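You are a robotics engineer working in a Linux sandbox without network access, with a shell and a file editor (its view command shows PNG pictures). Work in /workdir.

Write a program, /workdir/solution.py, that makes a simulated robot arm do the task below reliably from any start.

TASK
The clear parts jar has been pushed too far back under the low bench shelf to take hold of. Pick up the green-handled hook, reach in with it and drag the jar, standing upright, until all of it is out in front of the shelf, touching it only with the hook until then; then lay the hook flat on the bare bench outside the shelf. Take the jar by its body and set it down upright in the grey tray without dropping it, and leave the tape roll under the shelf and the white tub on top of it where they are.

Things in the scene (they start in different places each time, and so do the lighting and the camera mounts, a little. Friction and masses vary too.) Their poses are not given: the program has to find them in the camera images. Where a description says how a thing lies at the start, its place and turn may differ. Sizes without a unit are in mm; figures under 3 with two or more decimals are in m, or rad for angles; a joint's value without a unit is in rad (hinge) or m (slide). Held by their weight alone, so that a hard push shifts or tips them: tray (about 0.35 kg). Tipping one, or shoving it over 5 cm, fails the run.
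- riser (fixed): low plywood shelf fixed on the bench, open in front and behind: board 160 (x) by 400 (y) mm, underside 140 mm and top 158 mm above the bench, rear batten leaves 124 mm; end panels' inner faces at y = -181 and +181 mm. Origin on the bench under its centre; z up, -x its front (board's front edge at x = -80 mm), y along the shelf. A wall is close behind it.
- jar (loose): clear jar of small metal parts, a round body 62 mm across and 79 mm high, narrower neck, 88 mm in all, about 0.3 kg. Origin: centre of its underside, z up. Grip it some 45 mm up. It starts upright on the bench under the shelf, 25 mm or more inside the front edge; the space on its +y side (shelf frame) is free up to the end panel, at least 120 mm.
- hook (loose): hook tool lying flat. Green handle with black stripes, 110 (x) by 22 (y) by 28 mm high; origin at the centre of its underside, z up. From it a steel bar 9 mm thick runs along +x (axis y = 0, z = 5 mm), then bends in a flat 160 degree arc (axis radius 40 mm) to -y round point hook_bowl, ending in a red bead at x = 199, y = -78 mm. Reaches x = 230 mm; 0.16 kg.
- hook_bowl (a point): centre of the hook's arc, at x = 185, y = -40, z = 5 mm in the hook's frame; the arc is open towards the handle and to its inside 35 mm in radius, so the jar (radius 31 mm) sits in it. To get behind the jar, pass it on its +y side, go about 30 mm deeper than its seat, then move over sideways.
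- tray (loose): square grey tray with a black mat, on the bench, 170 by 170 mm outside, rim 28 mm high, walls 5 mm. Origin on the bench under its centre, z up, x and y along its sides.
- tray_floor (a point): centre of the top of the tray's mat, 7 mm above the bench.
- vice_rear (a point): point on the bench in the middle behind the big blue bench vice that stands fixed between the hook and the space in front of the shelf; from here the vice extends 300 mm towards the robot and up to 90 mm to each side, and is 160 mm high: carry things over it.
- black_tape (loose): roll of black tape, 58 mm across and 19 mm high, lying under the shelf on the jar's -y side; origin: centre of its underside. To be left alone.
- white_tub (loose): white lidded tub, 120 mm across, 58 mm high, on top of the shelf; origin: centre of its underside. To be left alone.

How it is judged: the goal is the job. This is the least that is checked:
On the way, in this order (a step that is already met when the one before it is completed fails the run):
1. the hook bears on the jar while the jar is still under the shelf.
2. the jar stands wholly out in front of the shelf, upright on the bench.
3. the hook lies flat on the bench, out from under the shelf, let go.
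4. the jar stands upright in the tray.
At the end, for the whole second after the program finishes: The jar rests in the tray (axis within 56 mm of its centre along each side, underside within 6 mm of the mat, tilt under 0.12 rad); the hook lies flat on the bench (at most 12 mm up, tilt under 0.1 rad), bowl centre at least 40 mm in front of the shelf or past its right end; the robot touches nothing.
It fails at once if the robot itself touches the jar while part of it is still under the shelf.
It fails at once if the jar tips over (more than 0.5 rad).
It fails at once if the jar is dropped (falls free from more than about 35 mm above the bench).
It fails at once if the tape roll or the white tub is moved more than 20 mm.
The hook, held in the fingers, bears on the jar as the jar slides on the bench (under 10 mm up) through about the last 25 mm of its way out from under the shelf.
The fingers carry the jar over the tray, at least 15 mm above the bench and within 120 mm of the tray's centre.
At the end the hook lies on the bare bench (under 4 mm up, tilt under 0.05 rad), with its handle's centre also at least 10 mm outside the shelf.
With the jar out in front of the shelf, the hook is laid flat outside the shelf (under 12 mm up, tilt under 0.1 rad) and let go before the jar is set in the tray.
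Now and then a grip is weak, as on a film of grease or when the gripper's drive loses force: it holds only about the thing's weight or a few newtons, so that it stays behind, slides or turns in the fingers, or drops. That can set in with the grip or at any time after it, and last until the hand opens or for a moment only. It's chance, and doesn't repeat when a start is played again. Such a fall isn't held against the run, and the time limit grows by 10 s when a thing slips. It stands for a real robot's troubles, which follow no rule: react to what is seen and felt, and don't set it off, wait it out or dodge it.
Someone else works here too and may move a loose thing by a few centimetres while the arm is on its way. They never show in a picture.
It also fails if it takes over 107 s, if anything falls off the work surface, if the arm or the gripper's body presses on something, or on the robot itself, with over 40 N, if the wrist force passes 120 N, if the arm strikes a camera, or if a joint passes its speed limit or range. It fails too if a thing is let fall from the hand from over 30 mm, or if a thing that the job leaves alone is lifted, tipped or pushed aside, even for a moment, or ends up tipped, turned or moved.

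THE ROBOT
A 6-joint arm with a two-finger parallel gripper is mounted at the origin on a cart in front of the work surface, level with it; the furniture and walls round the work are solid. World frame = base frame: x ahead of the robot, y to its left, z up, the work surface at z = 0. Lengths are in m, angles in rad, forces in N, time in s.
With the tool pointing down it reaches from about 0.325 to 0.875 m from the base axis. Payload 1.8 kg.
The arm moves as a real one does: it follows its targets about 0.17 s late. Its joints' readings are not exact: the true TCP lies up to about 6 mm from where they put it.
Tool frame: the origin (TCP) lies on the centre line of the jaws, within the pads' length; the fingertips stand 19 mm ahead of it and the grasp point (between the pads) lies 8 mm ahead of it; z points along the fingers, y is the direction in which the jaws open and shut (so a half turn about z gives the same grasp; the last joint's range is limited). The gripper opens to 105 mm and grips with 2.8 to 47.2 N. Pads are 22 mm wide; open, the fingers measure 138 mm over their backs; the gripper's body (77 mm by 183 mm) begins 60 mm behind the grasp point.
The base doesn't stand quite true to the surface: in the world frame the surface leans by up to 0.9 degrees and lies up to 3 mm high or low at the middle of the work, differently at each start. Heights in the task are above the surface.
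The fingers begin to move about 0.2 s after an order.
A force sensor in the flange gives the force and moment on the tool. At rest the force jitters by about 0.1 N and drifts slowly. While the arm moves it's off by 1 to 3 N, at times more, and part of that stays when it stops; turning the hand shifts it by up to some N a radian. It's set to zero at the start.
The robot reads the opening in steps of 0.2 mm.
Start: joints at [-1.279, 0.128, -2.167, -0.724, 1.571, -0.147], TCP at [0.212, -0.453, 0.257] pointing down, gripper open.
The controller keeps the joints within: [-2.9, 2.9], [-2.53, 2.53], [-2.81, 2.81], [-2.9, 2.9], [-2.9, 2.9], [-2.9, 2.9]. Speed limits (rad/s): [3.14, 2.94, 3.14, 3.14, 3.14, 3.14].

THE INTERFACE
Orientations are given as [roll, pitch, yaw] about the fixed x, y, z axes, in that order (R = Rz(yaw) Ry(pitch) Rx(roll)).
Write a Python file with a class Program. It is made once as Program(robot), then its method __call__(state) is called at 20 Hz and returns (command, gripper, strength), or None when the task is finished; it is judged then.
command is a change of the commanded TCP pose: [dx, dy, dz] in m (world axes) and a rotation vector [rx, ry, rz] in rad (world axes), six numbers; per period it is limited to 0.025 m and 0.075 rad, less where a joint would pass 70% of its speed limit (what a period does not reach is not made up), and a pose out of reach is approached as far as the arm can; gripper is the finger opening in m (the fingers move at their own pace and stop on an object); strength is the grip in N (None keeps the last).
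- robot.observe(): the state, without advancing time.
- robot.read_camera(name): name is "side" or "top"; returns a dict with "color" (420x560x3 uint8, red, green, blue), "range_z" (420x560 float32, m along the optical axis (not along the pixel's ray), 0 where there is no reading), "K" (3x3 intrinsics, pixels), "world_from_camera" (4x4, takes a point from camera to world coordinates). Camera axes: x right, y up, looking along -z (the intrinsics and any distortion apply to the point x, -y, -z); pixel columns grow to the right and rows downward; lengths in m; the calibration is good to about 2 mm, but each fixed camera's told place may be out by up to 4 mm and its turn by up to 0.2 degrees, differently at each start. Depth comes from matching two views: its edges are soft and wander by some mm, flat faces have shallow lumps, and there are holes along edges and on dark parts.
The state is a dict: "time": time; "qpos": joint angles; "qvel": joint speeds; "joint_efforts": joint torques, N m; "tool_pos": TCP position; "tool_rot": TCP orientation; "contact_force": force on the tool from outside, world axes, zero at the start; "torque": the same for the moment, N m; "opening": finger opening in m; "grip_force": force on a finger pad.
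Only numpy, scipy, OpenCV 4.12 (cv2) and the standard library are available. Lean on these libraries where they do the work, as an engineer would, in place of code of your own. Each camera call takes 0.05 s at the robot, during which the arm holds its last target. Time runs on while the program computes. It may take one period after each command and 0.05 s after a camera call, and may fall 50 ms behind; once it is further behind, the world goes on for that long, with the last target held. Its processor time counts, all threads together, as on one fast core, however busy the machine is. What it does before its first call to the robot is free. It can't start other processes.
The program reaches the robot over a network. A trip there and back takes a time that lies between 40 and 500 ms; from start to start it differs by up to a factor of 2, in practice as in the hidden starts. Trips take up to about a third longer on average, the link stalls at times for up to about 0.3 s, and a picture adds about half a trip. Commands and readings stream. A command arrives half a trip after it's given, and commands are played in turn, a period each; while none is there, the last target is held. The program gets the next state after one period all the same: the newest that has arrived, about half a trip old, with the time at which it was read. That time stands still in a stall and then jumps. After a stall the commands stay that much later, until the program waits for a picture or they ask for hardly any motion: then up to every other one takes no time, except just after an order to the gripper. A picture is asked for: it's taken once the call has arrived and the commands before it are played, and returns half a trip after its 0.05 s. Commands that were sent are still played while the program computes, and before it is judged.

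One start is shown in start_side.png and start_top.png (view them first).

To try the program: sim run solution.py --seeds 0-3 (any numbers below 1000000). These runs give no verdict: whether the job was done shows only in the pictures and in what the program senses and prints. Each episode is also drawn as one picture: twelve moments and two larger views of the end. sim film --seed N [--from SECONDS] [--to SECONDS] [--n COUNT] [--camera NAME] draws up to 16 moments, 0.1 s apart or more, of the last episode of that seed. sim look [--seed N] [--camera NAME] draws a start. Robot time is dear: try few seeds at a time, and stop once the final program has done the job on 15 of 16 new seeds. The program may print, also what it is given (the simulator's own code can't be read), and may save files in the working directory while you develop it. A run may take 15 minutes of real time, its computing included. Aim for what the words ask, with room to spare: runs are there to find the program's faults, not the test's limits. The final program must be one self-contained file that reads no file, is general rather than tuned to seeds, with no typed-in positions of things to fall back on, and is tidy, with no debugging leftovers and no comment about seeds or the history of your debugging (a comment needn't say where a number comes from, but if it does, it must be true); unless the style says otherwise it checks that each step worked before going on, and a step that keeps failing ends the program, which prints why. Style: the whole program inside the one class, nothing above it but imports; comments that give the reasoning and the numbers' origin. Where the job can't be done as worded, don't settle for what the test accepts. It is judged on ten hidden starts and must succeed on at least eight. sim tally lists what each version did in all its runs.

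View /workdir/start_side.png

View /workdir/start_top.png

```bash
cd /workdir; ls -la; sim --help; sim run --help; sim look --help; sim film --help; nproc; python3 -c "import matplotlib; print('mpl')"
```

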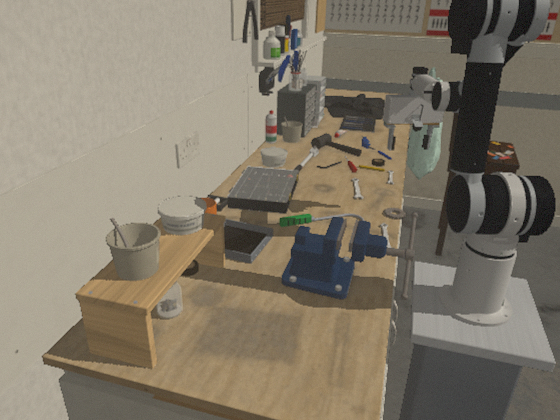

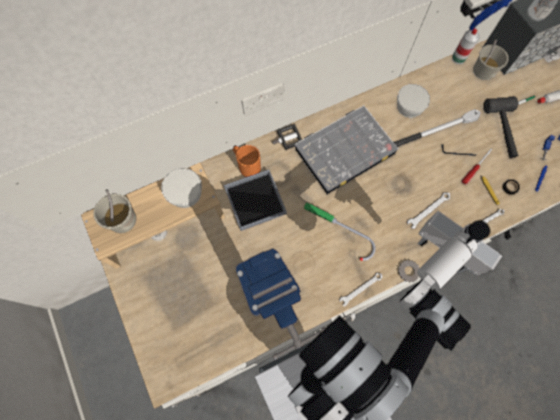

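```text
total 736
drwxr-xr-x  3 agent agent   4096 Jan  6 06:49 .
drwxr-xr-x 23 root  root    4096 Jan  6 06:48 ..
drwxr-xr-x  2 agent agent   4096 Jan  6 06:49 pics
-rw-r--r--  1 agent agent 376377 Jan  1  1970 start_side.png
-rw-r--r--  1 agent agent 363922 Jan  1  1970 start_top.png
usage: sim [-h] {run,look,film,tally} ...

positional arguments:
  {run,look,film,tally}

options:
  -h, --help            show this help message and exit
usage: sim run [-h] [--seeds SEEDS] [--film] program

positional arguments:
  program

options:
  -h, --help     show this help message and exit
  --seeds SEEDS
  --film
usage: sim look [-h] [--seed SEED] [--camera CAMERA]

options:
  -h, --help       show this help message and exit
  --seed SEED
  --camera CAMERA
usage: sim film [-h] [--seed SEED] [--from START] [--to STOP] [--n N]
                [--camera CAMERA]

options:
  -h, --help       show this help message and exit
  --seed SEED
  --from START
  --to STOP
  --n N
  --camera CAMERA
4
Traceback (most recent call last):
  File "<string>", line 1, in <module>
    import matplotlib; print('mpl')
    ^^^^^^^^^^^^^^^^^
ModuleNotFoundError: No module named 'matplotlib'
```

```bash
cd /workdir; mkdir -p data; cat > cap.py <<'E'
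import numpy as np, pickle, time, os
class Program:
    def __init__(s, robot):
        s.r=robot
    def __call__(s, st):
        d={'state':st}
        t=[]
        for k in range(3):
            for n in ('side','top'):
                d[n+str(k)]=s.r.read_camera(n); t.append(s.r.observe()['time'])
        i=len(os.listdir('/workdir/data'))
        pickle.dump(d,open('/workdir/data/c%02d.pkl'%i,'wb'))
        print(i,t,st)
        return None
E
sim run cap.py --seeds 0-0; ls data pics; sim tally
```

```text
seed 0: ran (3.14 s)
  peaks (forces smoothed over 0.04 s; joint_speed as a share of its limit): {'wrist_N': 0.01, 'joint_speed': 0.0}
  printed:
    0 [0.2083, 0.55, 0.8417, 1.15, 1.4667, 1.7667] {'time': 0.0, 'qpos': array([-1.2787119 ,  0.12878551, -2.16787394, -0.72373579,  1.57080281,
           -0.14673814]), 'qvel': array([ 0.00200631, -0.00090711, -0.00342249, -0.00056336, -0.0028925 ,
           -0.00010768]), 'joint_efforts': array([-4.21570597e-02, -2.49603994e+01,  1.28219090e+01, -3.34714783e+00,
           -1.46327801e-02,  1.95883429e-02]), 'tool_pos': array([ 0.21228092, -0.45212397,  0.25660024]), 'tool_rot': array([-3.14127519e+00,  2.10352567e-03, -1.13197343e+00]), 'contact_force': array([0., 0., 0.]), 'torque': array([-6.93017145e-05, -9.75097264e-04,  5.89846476e-04]), 'grip_force': 0.0, 'opening': 0.105324}
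1 run
data:
c00.pkl

pics:
version 1, cap.py: 1 runs, on seeds 0; peak wrist force 0 N, highest fall 0 mm, largest shift of a thing to be left alone 0 mm
The program as it stands hasn't run.
```

```bash
cd /workdir; sed -i 's/range(3)/range(2)/' cap.py; sim run cap.py --seeds 1-7 | grep -E "seed|^ +[0-9] \["; ls data pics; cat > v.py <<'E'
import numpy as np, pickle, cv2
np.set_printoptions(precision=4,suppress=True)
def load(i): return pickle.load(open('data/c%02d.pkl'%i,'rb'))
def cloud(c):
    K=c['K'];z=c['range_z'].astype(float);v,u=np.indices(z.shape)
    p=np.stack([(u-K[0,2])/K[0,0]*z,-(v-K[1,2])/K[1,1]*z,-z],-1)
    T=c['world_from_camera'];return p@T[:3,:3].T+T[:3,3], z>0
if __name__=='__main__':
    d=load(0)
    for n in('side0','top0'):
        print(d[n].keys(),d[n]['K'],d[n]['world_from_camera'])
    for n in ('side','top'):
        ims=[load(i)[n+'0']['color'][...,::-1] for i in range(8)]
        cv2.imwrite('pics/all_%s.png'%n,np.vstack([np.hstack(ims[k:k+3]) for k in (0,3)]+[np.hstack(ims[6:]+ims[:1])]))
E
python3 v.py
```

```text
seed 1: ran (2.59 s)
    1 [0.2333, 0.55, 0.8583, 1.175] {'time': 0.0, 'qpos': array([-1.27870355,  0.12880661, -2.16789565, -0.72375339,  1.57080076,
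seed 2: ran (2.25 s)
    2 [0.2417, 0.4667, 0.65, 0.875] {'time': 0.0, 'qpos': array([-1.27866734,  0.12880156, -2.16788804, -0.72373747,  1.57079   ,
seed 3: ran (2.28 s)
    3 [0.175, 0.3917, 0.65, 0.9167] {'time': 0.0, 'qpos': array([-1.27868102,  0.12880648, -2.16789961, -0.72374006,  1.57083835,
seed 4: ran (2.83 s)
    4 [0.275, 0.7, 1.075, 1.425] {'time': 0.0, 'qpos': array([-1.27869828,  0.12880989, -2.16788716, -0.72372497,  1.57080598,
seed 5: ran (2.85 s)
    6 [0.4083, 0.7917, 1.1167, 1.4417] {'time': 0.0, 'qpos': array([-1.27868416,  0.12877985, -2.16790006, -0.72376663,  1.57081588,
seed 6: ran (2.17 s)
    5 [0.1583, 0.3917, 0.6083, 0.8083] {'time': 0.0, 'qpos': array([-1.27872092,  0.12878301, -2.16789623, -0.7237471 ,  1.57077684,
seed 7: ran (2.67 s)
    7 [0.3, 0.6083, 0.9333, 1.275] {'time': 0.0, 'qpos': array([-1.27870179,  0.12880193, -2.16790274, -0.72377364,  1.57081536,
data:
c00.pkl
c01.pkl
c02.pkl
c03.pkl
c04.pkl
c05.pkl
c06.pkl
c07.pkl

pics:
dict_keys(['color', 'range_z', 'K', 'world_from_camera']) [[449.2857   0.     277.127 ]
 [  0.     449.2857 203.1265]
 [  0.       0.       1.    ]] [[-0.9599  0.1109 -0.2576  0.2073]
 [-0.28   -0.431   0.8578  0.9958]
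 [-0.0159  0.8955  0.4448  0.7121]
 [ 0.      0.      0.      1.    ]]
dict_keys(['color', 'range_z', 'K', 'world_from_camera']) [[431.0479   0.     281.4657]
 [  0.     431.0479 213.6275]
 [  0.       0.       1.    ]] [[-0.4156  0.8568 -0.3053  0.1522]
 [-0.9095 -0.3934  0.1342  0.0632]
 [-0.0051  0.3335  0.9427  1.4046]
 [ 0.      0.      0.      1.    ]]
```

View /workdir/pics/all_side.png

View /workdir/pics/all_top.png

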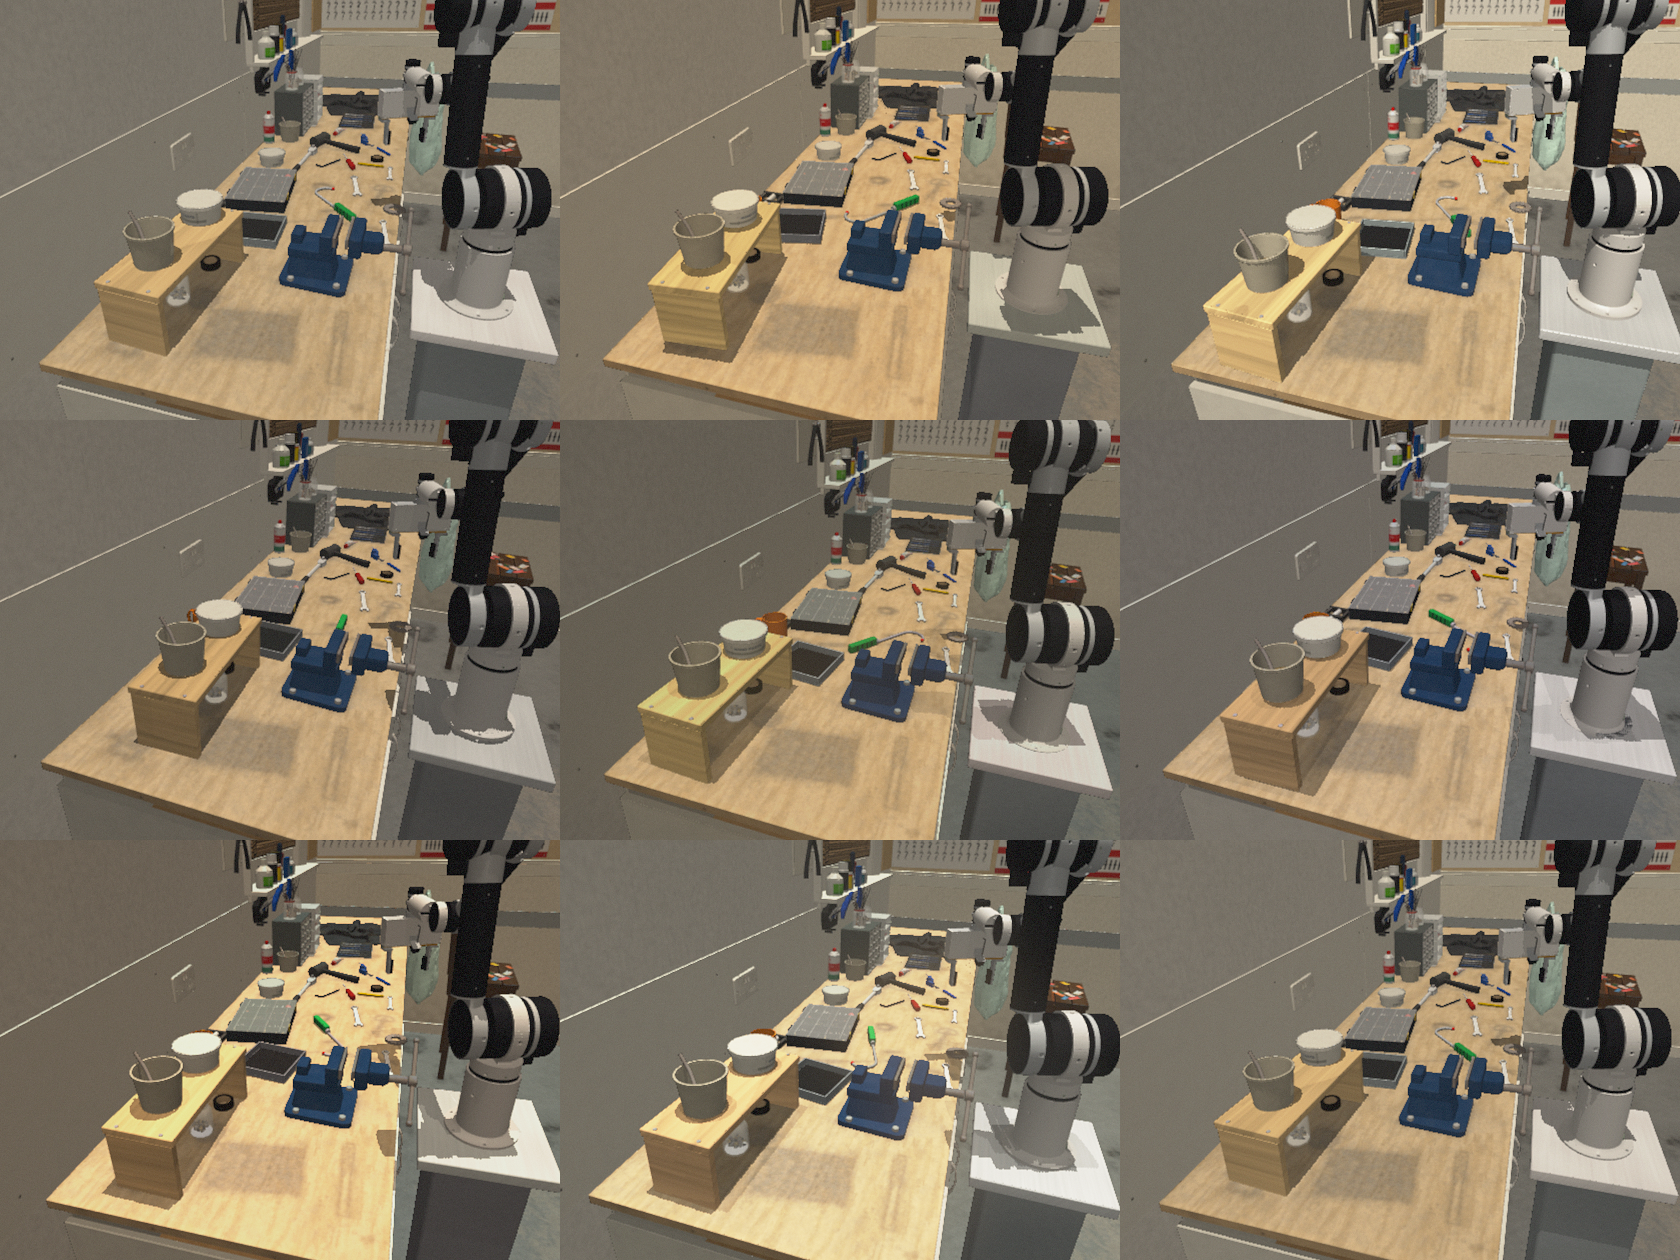

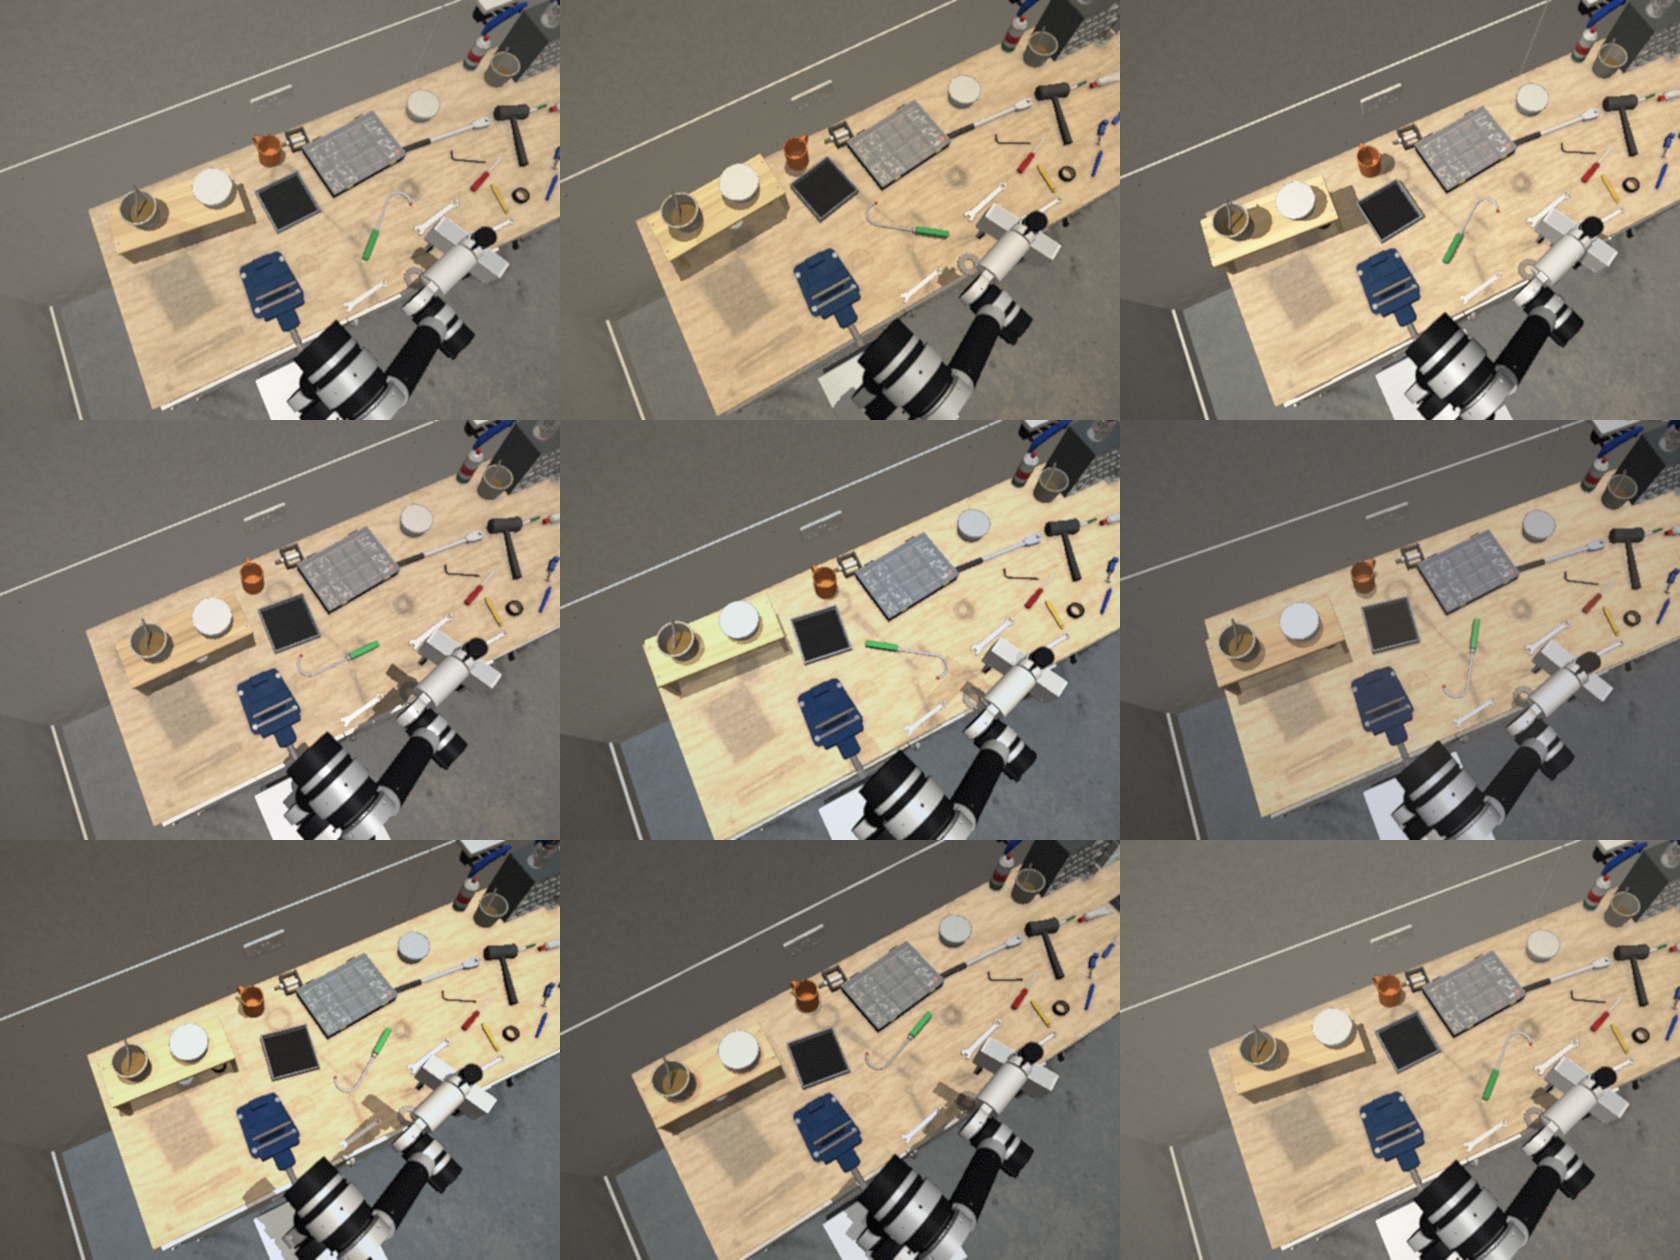

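```bash
cd /workdir; cat > v2.py <<'E'
from v import *
from scipy.optimize import least_squares
def plane(P,ok):
    m=ok&(P[...,0]>.2)&(P[...,0]<.8)&(P[...,1]>-.5)&(P[...,1]<.6)&(abs(P[...,2])<.025)
    Q=P[m];w=np.ones(len(Q),bool)
    for t in(.012,.006,.004,.003):
        c=np.linalg.lstsq(np.c_[Q[w,:2]-[.5,0],np.ones(w.sum())],Q[w,2],rcond=None)[0]
        r=Q[:,2]-np.c_[Q[:,:2]-[.5,0],np.ones(len(Q))]@c;w=abs(r)<t
    return c,r[abs(r)<.008].std()
if __name__=='__main__':
  rows=[]
  for i in range(8):
    d=load(i);row=[]
    for n in('side0','side1','top0','top1'):
        P,ok=cloud(d[n]);c,s=plane(P,ok);print(i,n,c,round(s,4))
        h=P[...,2]-c[2]-(P[...,:2]-[.5,0])@c[:2]
        im=cv2.applyColorMap(np.clip((h+.01)/.12*255,0,255).astype(np.uint8),cv2.COLORMAP_TURBO);im[~ok]=0
        if i==0 and n[-1]=='0': cv2.imwrite('pics/h_%s.png'%n,cv2.resize(im,None,fx=2.5,fy=2.5,interpolation=0))
        if n=='side0':
            s=np.s_[230:350,120:260]
            rows.append(cv2.resize(np.hstack([d[n]['color'][s][...,::-1],im[s]]),None,fx=3.3,fy=3.3,interpolation=0))
  cv2.imwrite('pics/jar.png',np.vstack([np.hstack(rows[k:k+2]) for k in(0,2,4,6)]))
E
python3 v2.py
```

View /workdir/pics/jar.png

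View /workdir/pics/h_top0.png

View /workdir/pics/h_side0.png

```text
0 side0 [-0.0034  0.008  -0.007 ] 0.0025
0 side1 [-0.0026  0.0072 -0.0069] 0.0026
0 top0 [0.0011 0.0062 0.005 ] 0.0036
0 top1 [0.0019 0.0069 0.005 ] 0.0036
1 side0 [-0.0136 -0.0028  0.0017] 0.0027
1 side1 [-0.015  -0.003   0.0016] 0.0027
1 top0 [-0.0111 -0.0005 -0.0058] 0.0036
1 top1 [-0.0115 -0.0003 -0.0059] 0.0036
2 side0 [ 0.0047  0.0131 -0.0076] 0.0027
2 side1 [ 0.0045  0.0137 -0.0078] 0.0027
2 top0 [0.006  0.0101 0.0032] 0.0036
2 top1 [0.0046 0.0105 0.003 ] 0.0036
3 side0 [ 0.0156 -0.0002  0.0009] 0.0026
3 side1 [ 0.0153 -0.0004  0.0009] 0.0026
3 top0 [ 0.0178 -0.0005 -0.004 ] 0.0036
3 top1 [ 0.0166 -0.0003 -0.004 ] 0.0036
4 side0 [-0.0102 -0.0037 -0.0005] 0.0026
4 side1 [-0.0099 -0.0034 -0.0008] 0.0028
4 top0 [-0.0074 -0.003  -0.0077] 0.0036
4 top1 [-0.0072 -0.0028 -0.0079] 0.0036
5 side0 [-0.0064  0.0001  0.0029] 0.0026
5 side1 [-0.007   0.0003  0.003 ] 0.0026
5 top0 [-0.0043 -0.001   0.0048] 0.0036
5 top1 [-0.0052 -0.0009  0.0051] 0.0036
6 side0 [0.0006 0.0135 0.0003] 0.0025
6 side1 [0.0017 0.0132 0.0004] 0.0026
6 top0 [ 0.0024  0.0117 -0.0092] 0.0036
6 top1 [ 0.0013  0.0123 -0.009 ] 0.0037
7 side0 [0.0058 0.0105 0.0031] 0.0026
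7 side1 [0.0073 0.0099 0.0033] 0.0027
7 top0 [0.0126 0.0125 0.0089] 0.0035
7 top1 [0.014  0.0118 0.0089] 0.0035
```

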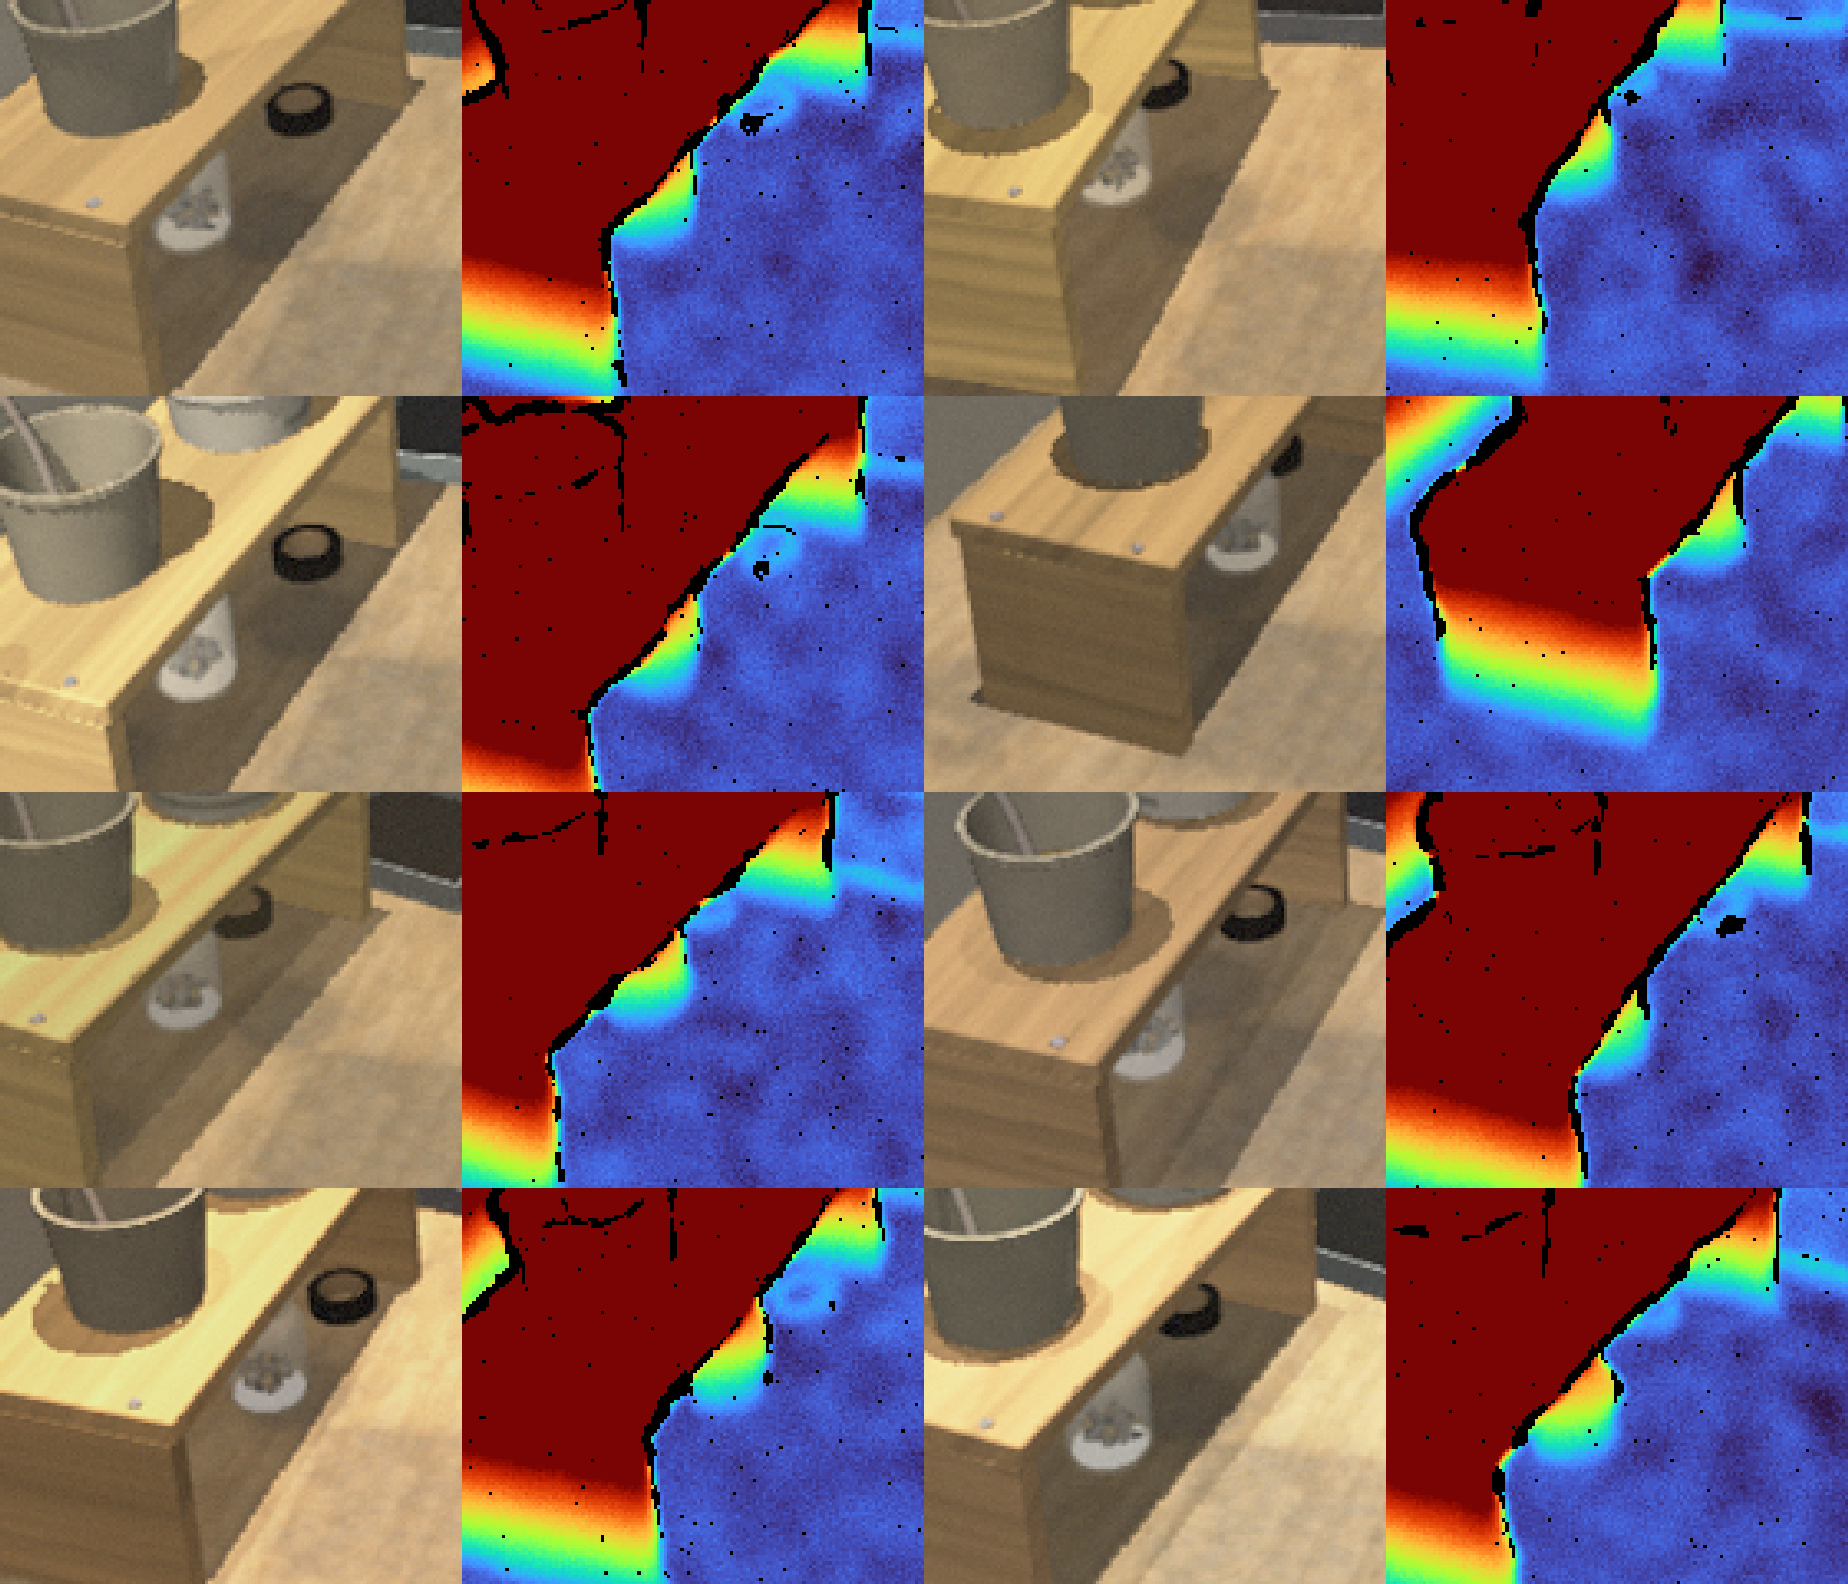

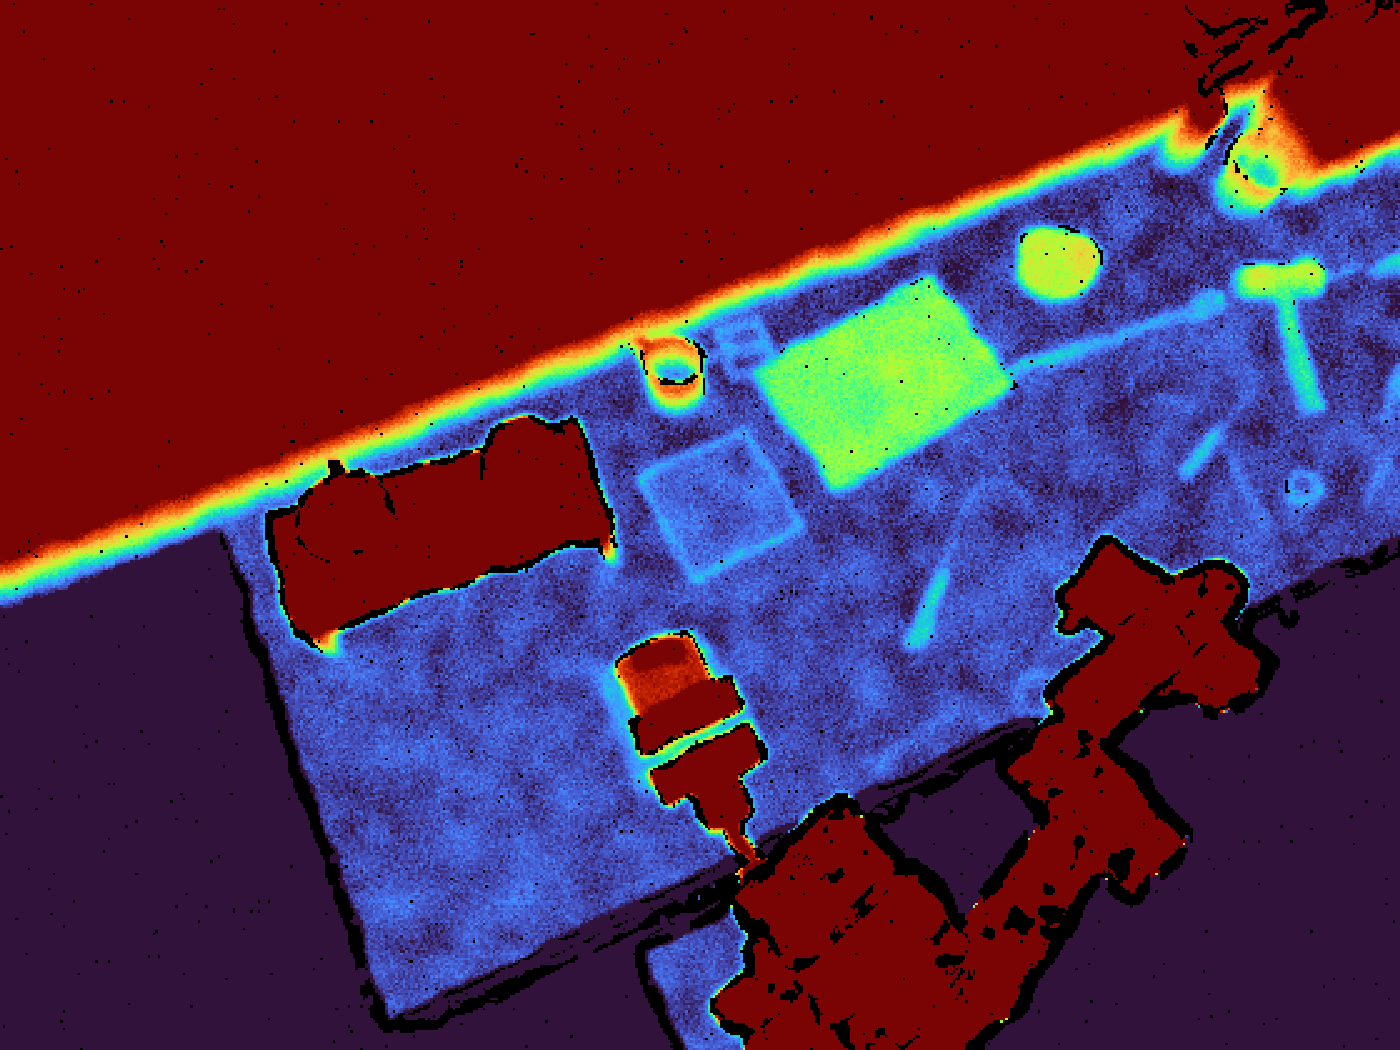

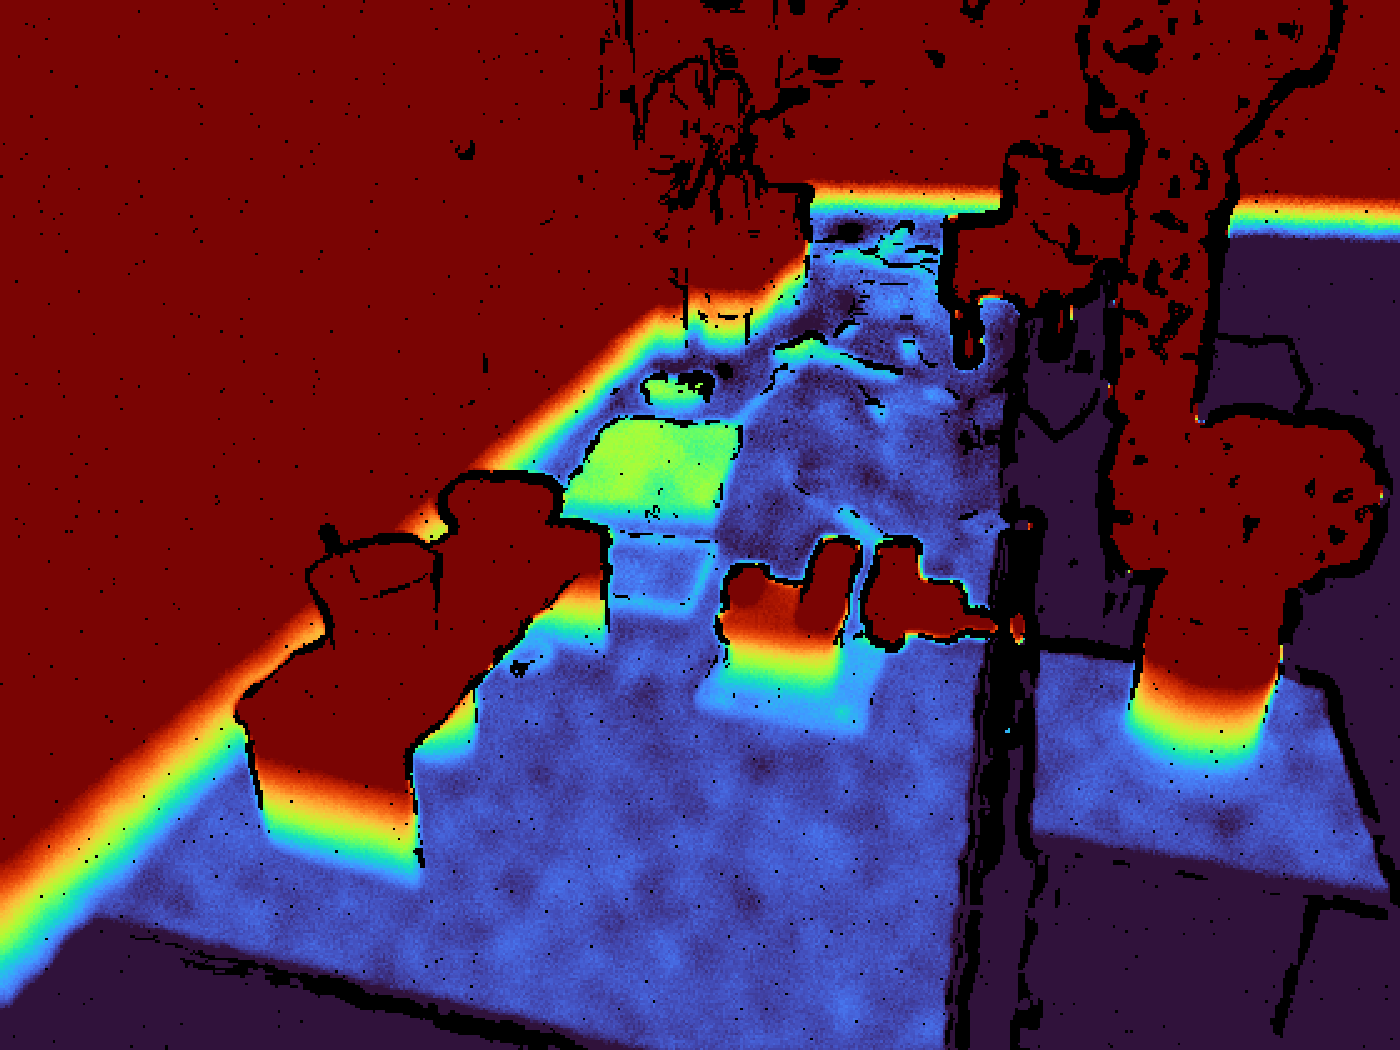

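```bash
cd /workdir; cat > v3.py <<'E'
from v2 import *
def ortho(c,z=0,res=.002):
    xs=np.arange(1.0,0.0,-res);ys=np.arange(.8,-.7,-res)
    X,Y=np.meshgrid(xs,ys,indexing='ij');P=np.stack([X,Y,X*0+z],-1)
    T=c['world_from_camera'];p=(P-T[:3,3])@T[:3,:3];K=c['K']
    u=K[0,0]*p[...,0]/-p[...,2]+K[0,2];v=K[1,1]*p[...,1]/p[...,2]+K[1,2]
    return cv2.remap(c['color'][...,::-1],u.astype('f4'),v.astype('f4'),1)
def px(x,y,res=.002): return int((.8-y)/res),int((1-x)/res)
out=[]
for i in (0,1,3):
    d=load(i);a=ortho(d['top0']);b=np.zeros_like(a)
    for n,col in(('top0',(0,255,0)),('side0',(0,0,255))):
        P,ok=cloud(d[n]);c,s=plane(P,ok);h=P[...,2]-c[2]-(P[...,:2]-[.5,0])@c[:2]
        Q=P[ok&(h>.014)&(h<.17)]
        u=((.8-Q[:,1])/.002).astype(int);v=((1-Q[:,0])/.002).astype(int);m=(u>=0)&(u<750)&(v>=0)&(v<500)
        b[v[m],u[m]]|=np.array(col,np.uint8)
    for im in(a,b):
        for x in np.arange(0,1,.1): cv2.line(im,px(x,.8),px(x,-.7),(120,60,60),1);cv2.putText(im,'%.1f'%x,px(x,.8),0,.4,(255,255,255))
        for y in np.arange(-.7,.8,.1): cv2.line(im,px(0,y),px(1,y),(120,60,60),1);cv2.putText(im,'%.1f'%y,px(.97,y),0,.4,(255,255,255))
    out.append(np.hstack([a,b]))
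cv2.imwrite('pics/o.png',np.vstack(out))
E
python3 v3.py
```

View /workdir/pics/o.png

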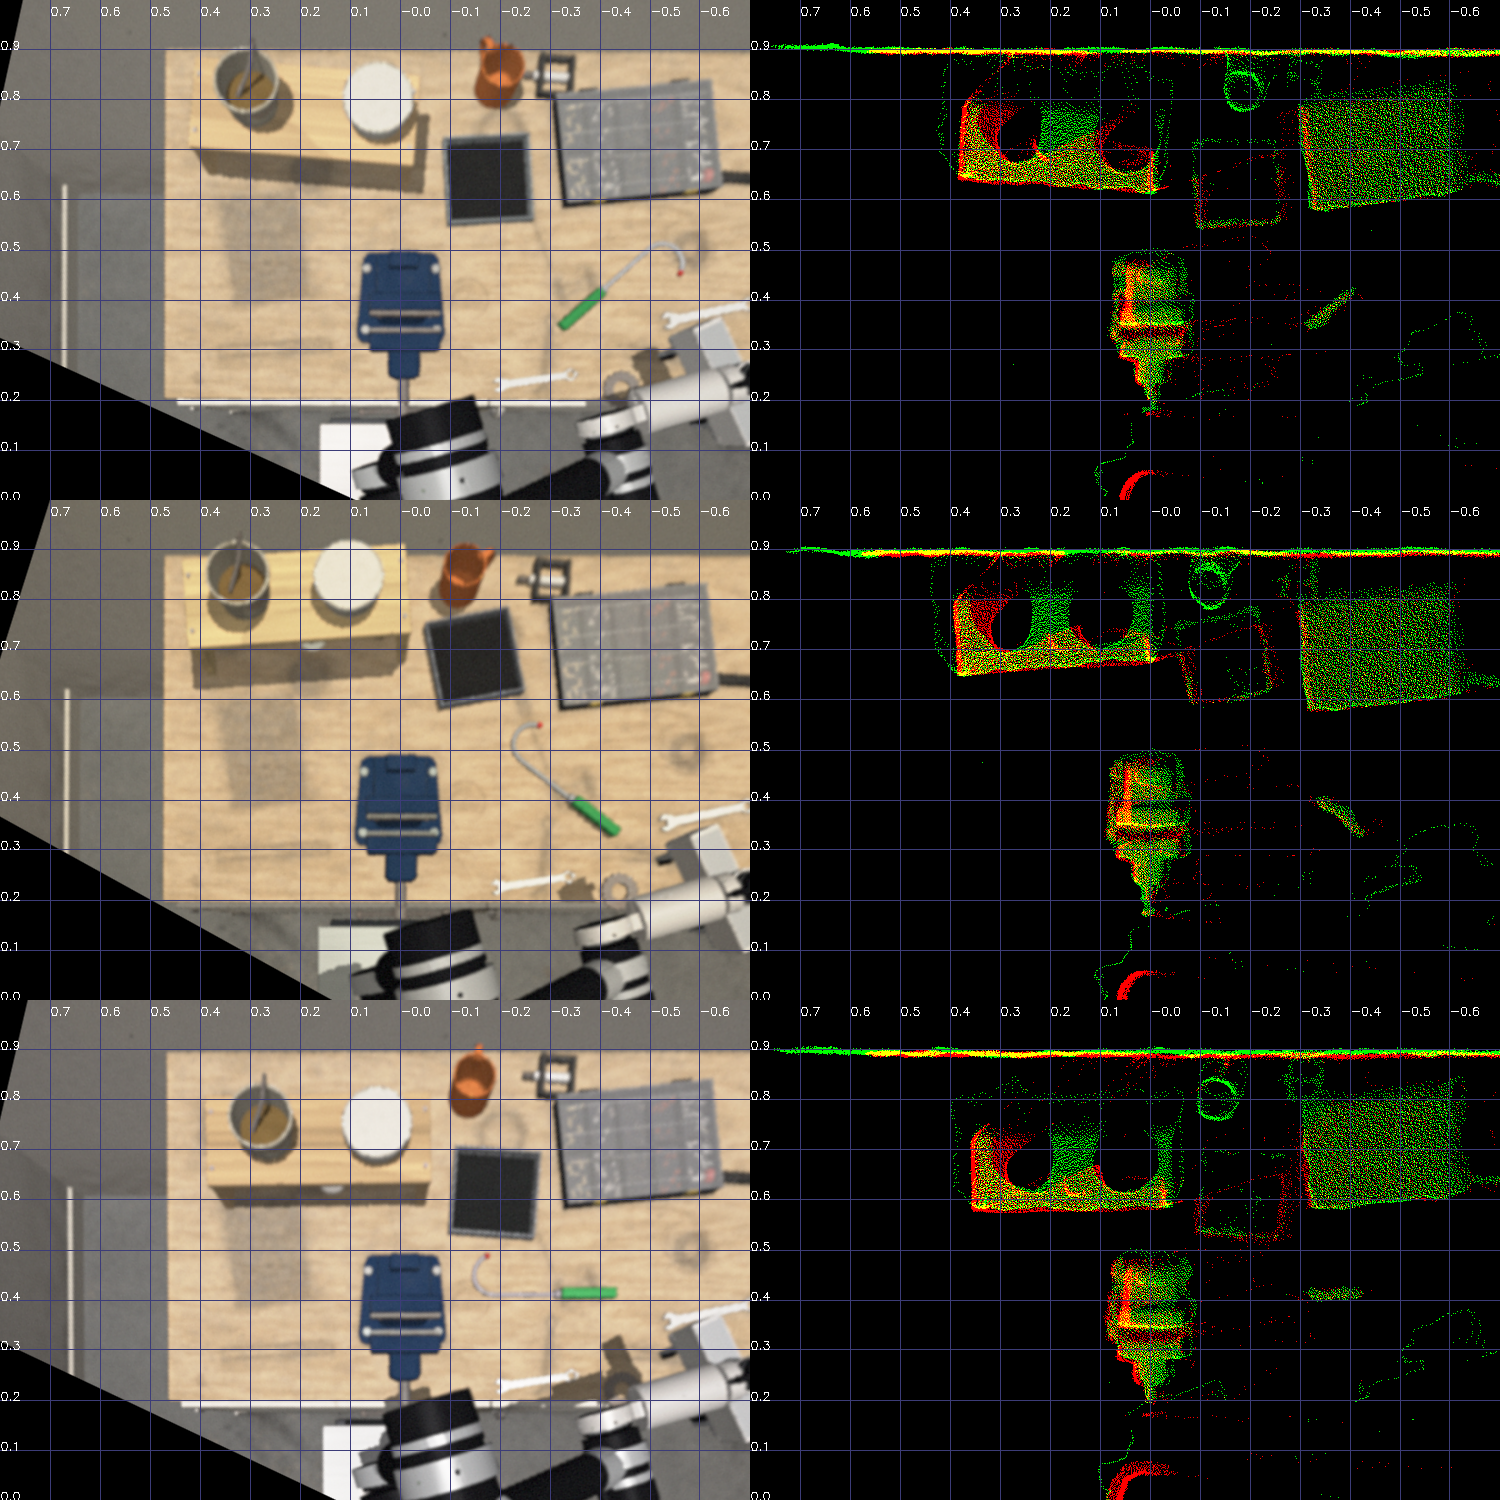

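```bash
cd /workdir; cat > v4.py <<'E'
from v2 import *
def box(p,c,h):
    q=abs(p-c)-h;return np.linalg.norm(np.maximum(q,0),axis=1)+np.minimum(q.max(1),0)
def loc(P,s):
    c,n=np.cos(s[2]),np.sin(s[2]);d=P[:,:2]-s[:2]
    return np.c_[d[:,0]*c+d[:,1]*n,-d[:,0]*n+d[:,1]*c,P[:,2]]
for i in range(8):
    d=load(i);print('--',i)
    for n in('top0','top1','side0','side1'):
        P,ok=cloud(d[n]);c,s=plane(P,ok);P[...,2]-=c[2]+(P[...,:2]-[.5,0])@c[:2]
        Q=P[ok]
        fl=Q[(Q[:,2]<-.6)&(Q[:,0]<.6)&(Q[:,0]>-.3)&(abs(Q[:,1])<1),2]
        wall=Q[(Q[:,2]>.05)&(Q[:,2]<.4)&(Q[:,0]>.87)&(abs(Q[:,1])<.5),0]
        m=(ok&(abs(P[...,2]-.158)<.009)&(P[...,0]>.52)&(P[...,0]<.87)&(abs(P[...,1]-.2)<.3)).astype('u1')
        m=cv2.morphologyEx(m,cv2.MORPH_OPEN,np.ones((2,2)))>0
        T=P[m]
        if n[0]=='t':
            (cx,cy),(w,h),a=cv2.minAreaRect(T[:,:2].astype('f4'))
            if w>h: w,h,a=h,w,a-90
            s0=np.array([cx,cy,np.radians(a)])
        L=loc(Q,s0);k=(abs(L[:,0])<.095)&(abs(L[:,1])<.215)&(((L[:,2]>.135)&(L[:,2]<.166))|((abs(L[:,1])>.165)&(L[:,2]>.02)&(L[:,2]<.15)))
        def res(s):
            L=loc(Q[k],s);L[:,1]=abs(L[:,1])
            return np.minimum(box(L,[0,0,.149],np.array([.08,.2,.009])),box(L,[0,.19,.07],np.array([.08,.009,.08])))
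        s=least_squares(res,s0,loss='cauchy',f_scale=.003).x
        out='%s off %.4f floor %.4f wall %.4f top %.4f rect %s %.3f %.3f fit %s'%(n,c[2],np.median(fl),np.median(wall),np.median(T[:,2]),s0,w,h,s)
        if n[0]=='s':
            L=loc(Q,s);J=L[(abs(L[:,0]+.01)<.065)&(abs(L[:,1])<.15)&(L[:,2]>.025)&(L[:,2]<.07)]
            j0=np.median(J[:,:2],0)+[.01,-.025]
            r=least_squares(lambda c:np.linalg.norm(J[:,:2]-c,axis=1)-.031,j0,loss='cauchy',f_scale=.002)
            out+=' jar %s n %d sd %.4f'%(r.x,len(J),np.median(abs(r.fun)))
        print(out)
E
python3 v4.py
```

```text
-- 0
top0 off 0.0050 floor -0.8981 wall 0.8985 top 0.1565 rect [0.4743 0.2027 1.4483] 0.391 0.605 fit [0.4859 0.202  1.4402]
top1 off 0.0050 floor -0.8979 wall 0.8985 top 0.1563 rect [0.4749 0.202  1.4529] 0.387 0.608 fit [0.4847 0.1924 1.4882]
numpy/_core/fromnumeric.py:3860: RuntimeWarning: Mean of empty slice.
  return _methods._mean(a, axis=axis, dtype=dtype,
numpy/_core/_methods.py:136: RuntimeWarning: invalid value encountered in divide
  ret = um.true_divide(
Traceback (most recent call last):
  File "/workdir/v4.py", line 30, in <module>
    r=least_squares(lambda c:np.linalg.norm(J[:,:2]-c,axis=1)-.031,j0,loss='cauchy',f_scale=.002)
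ValueError: Initial guess is outside of provided bounds
```

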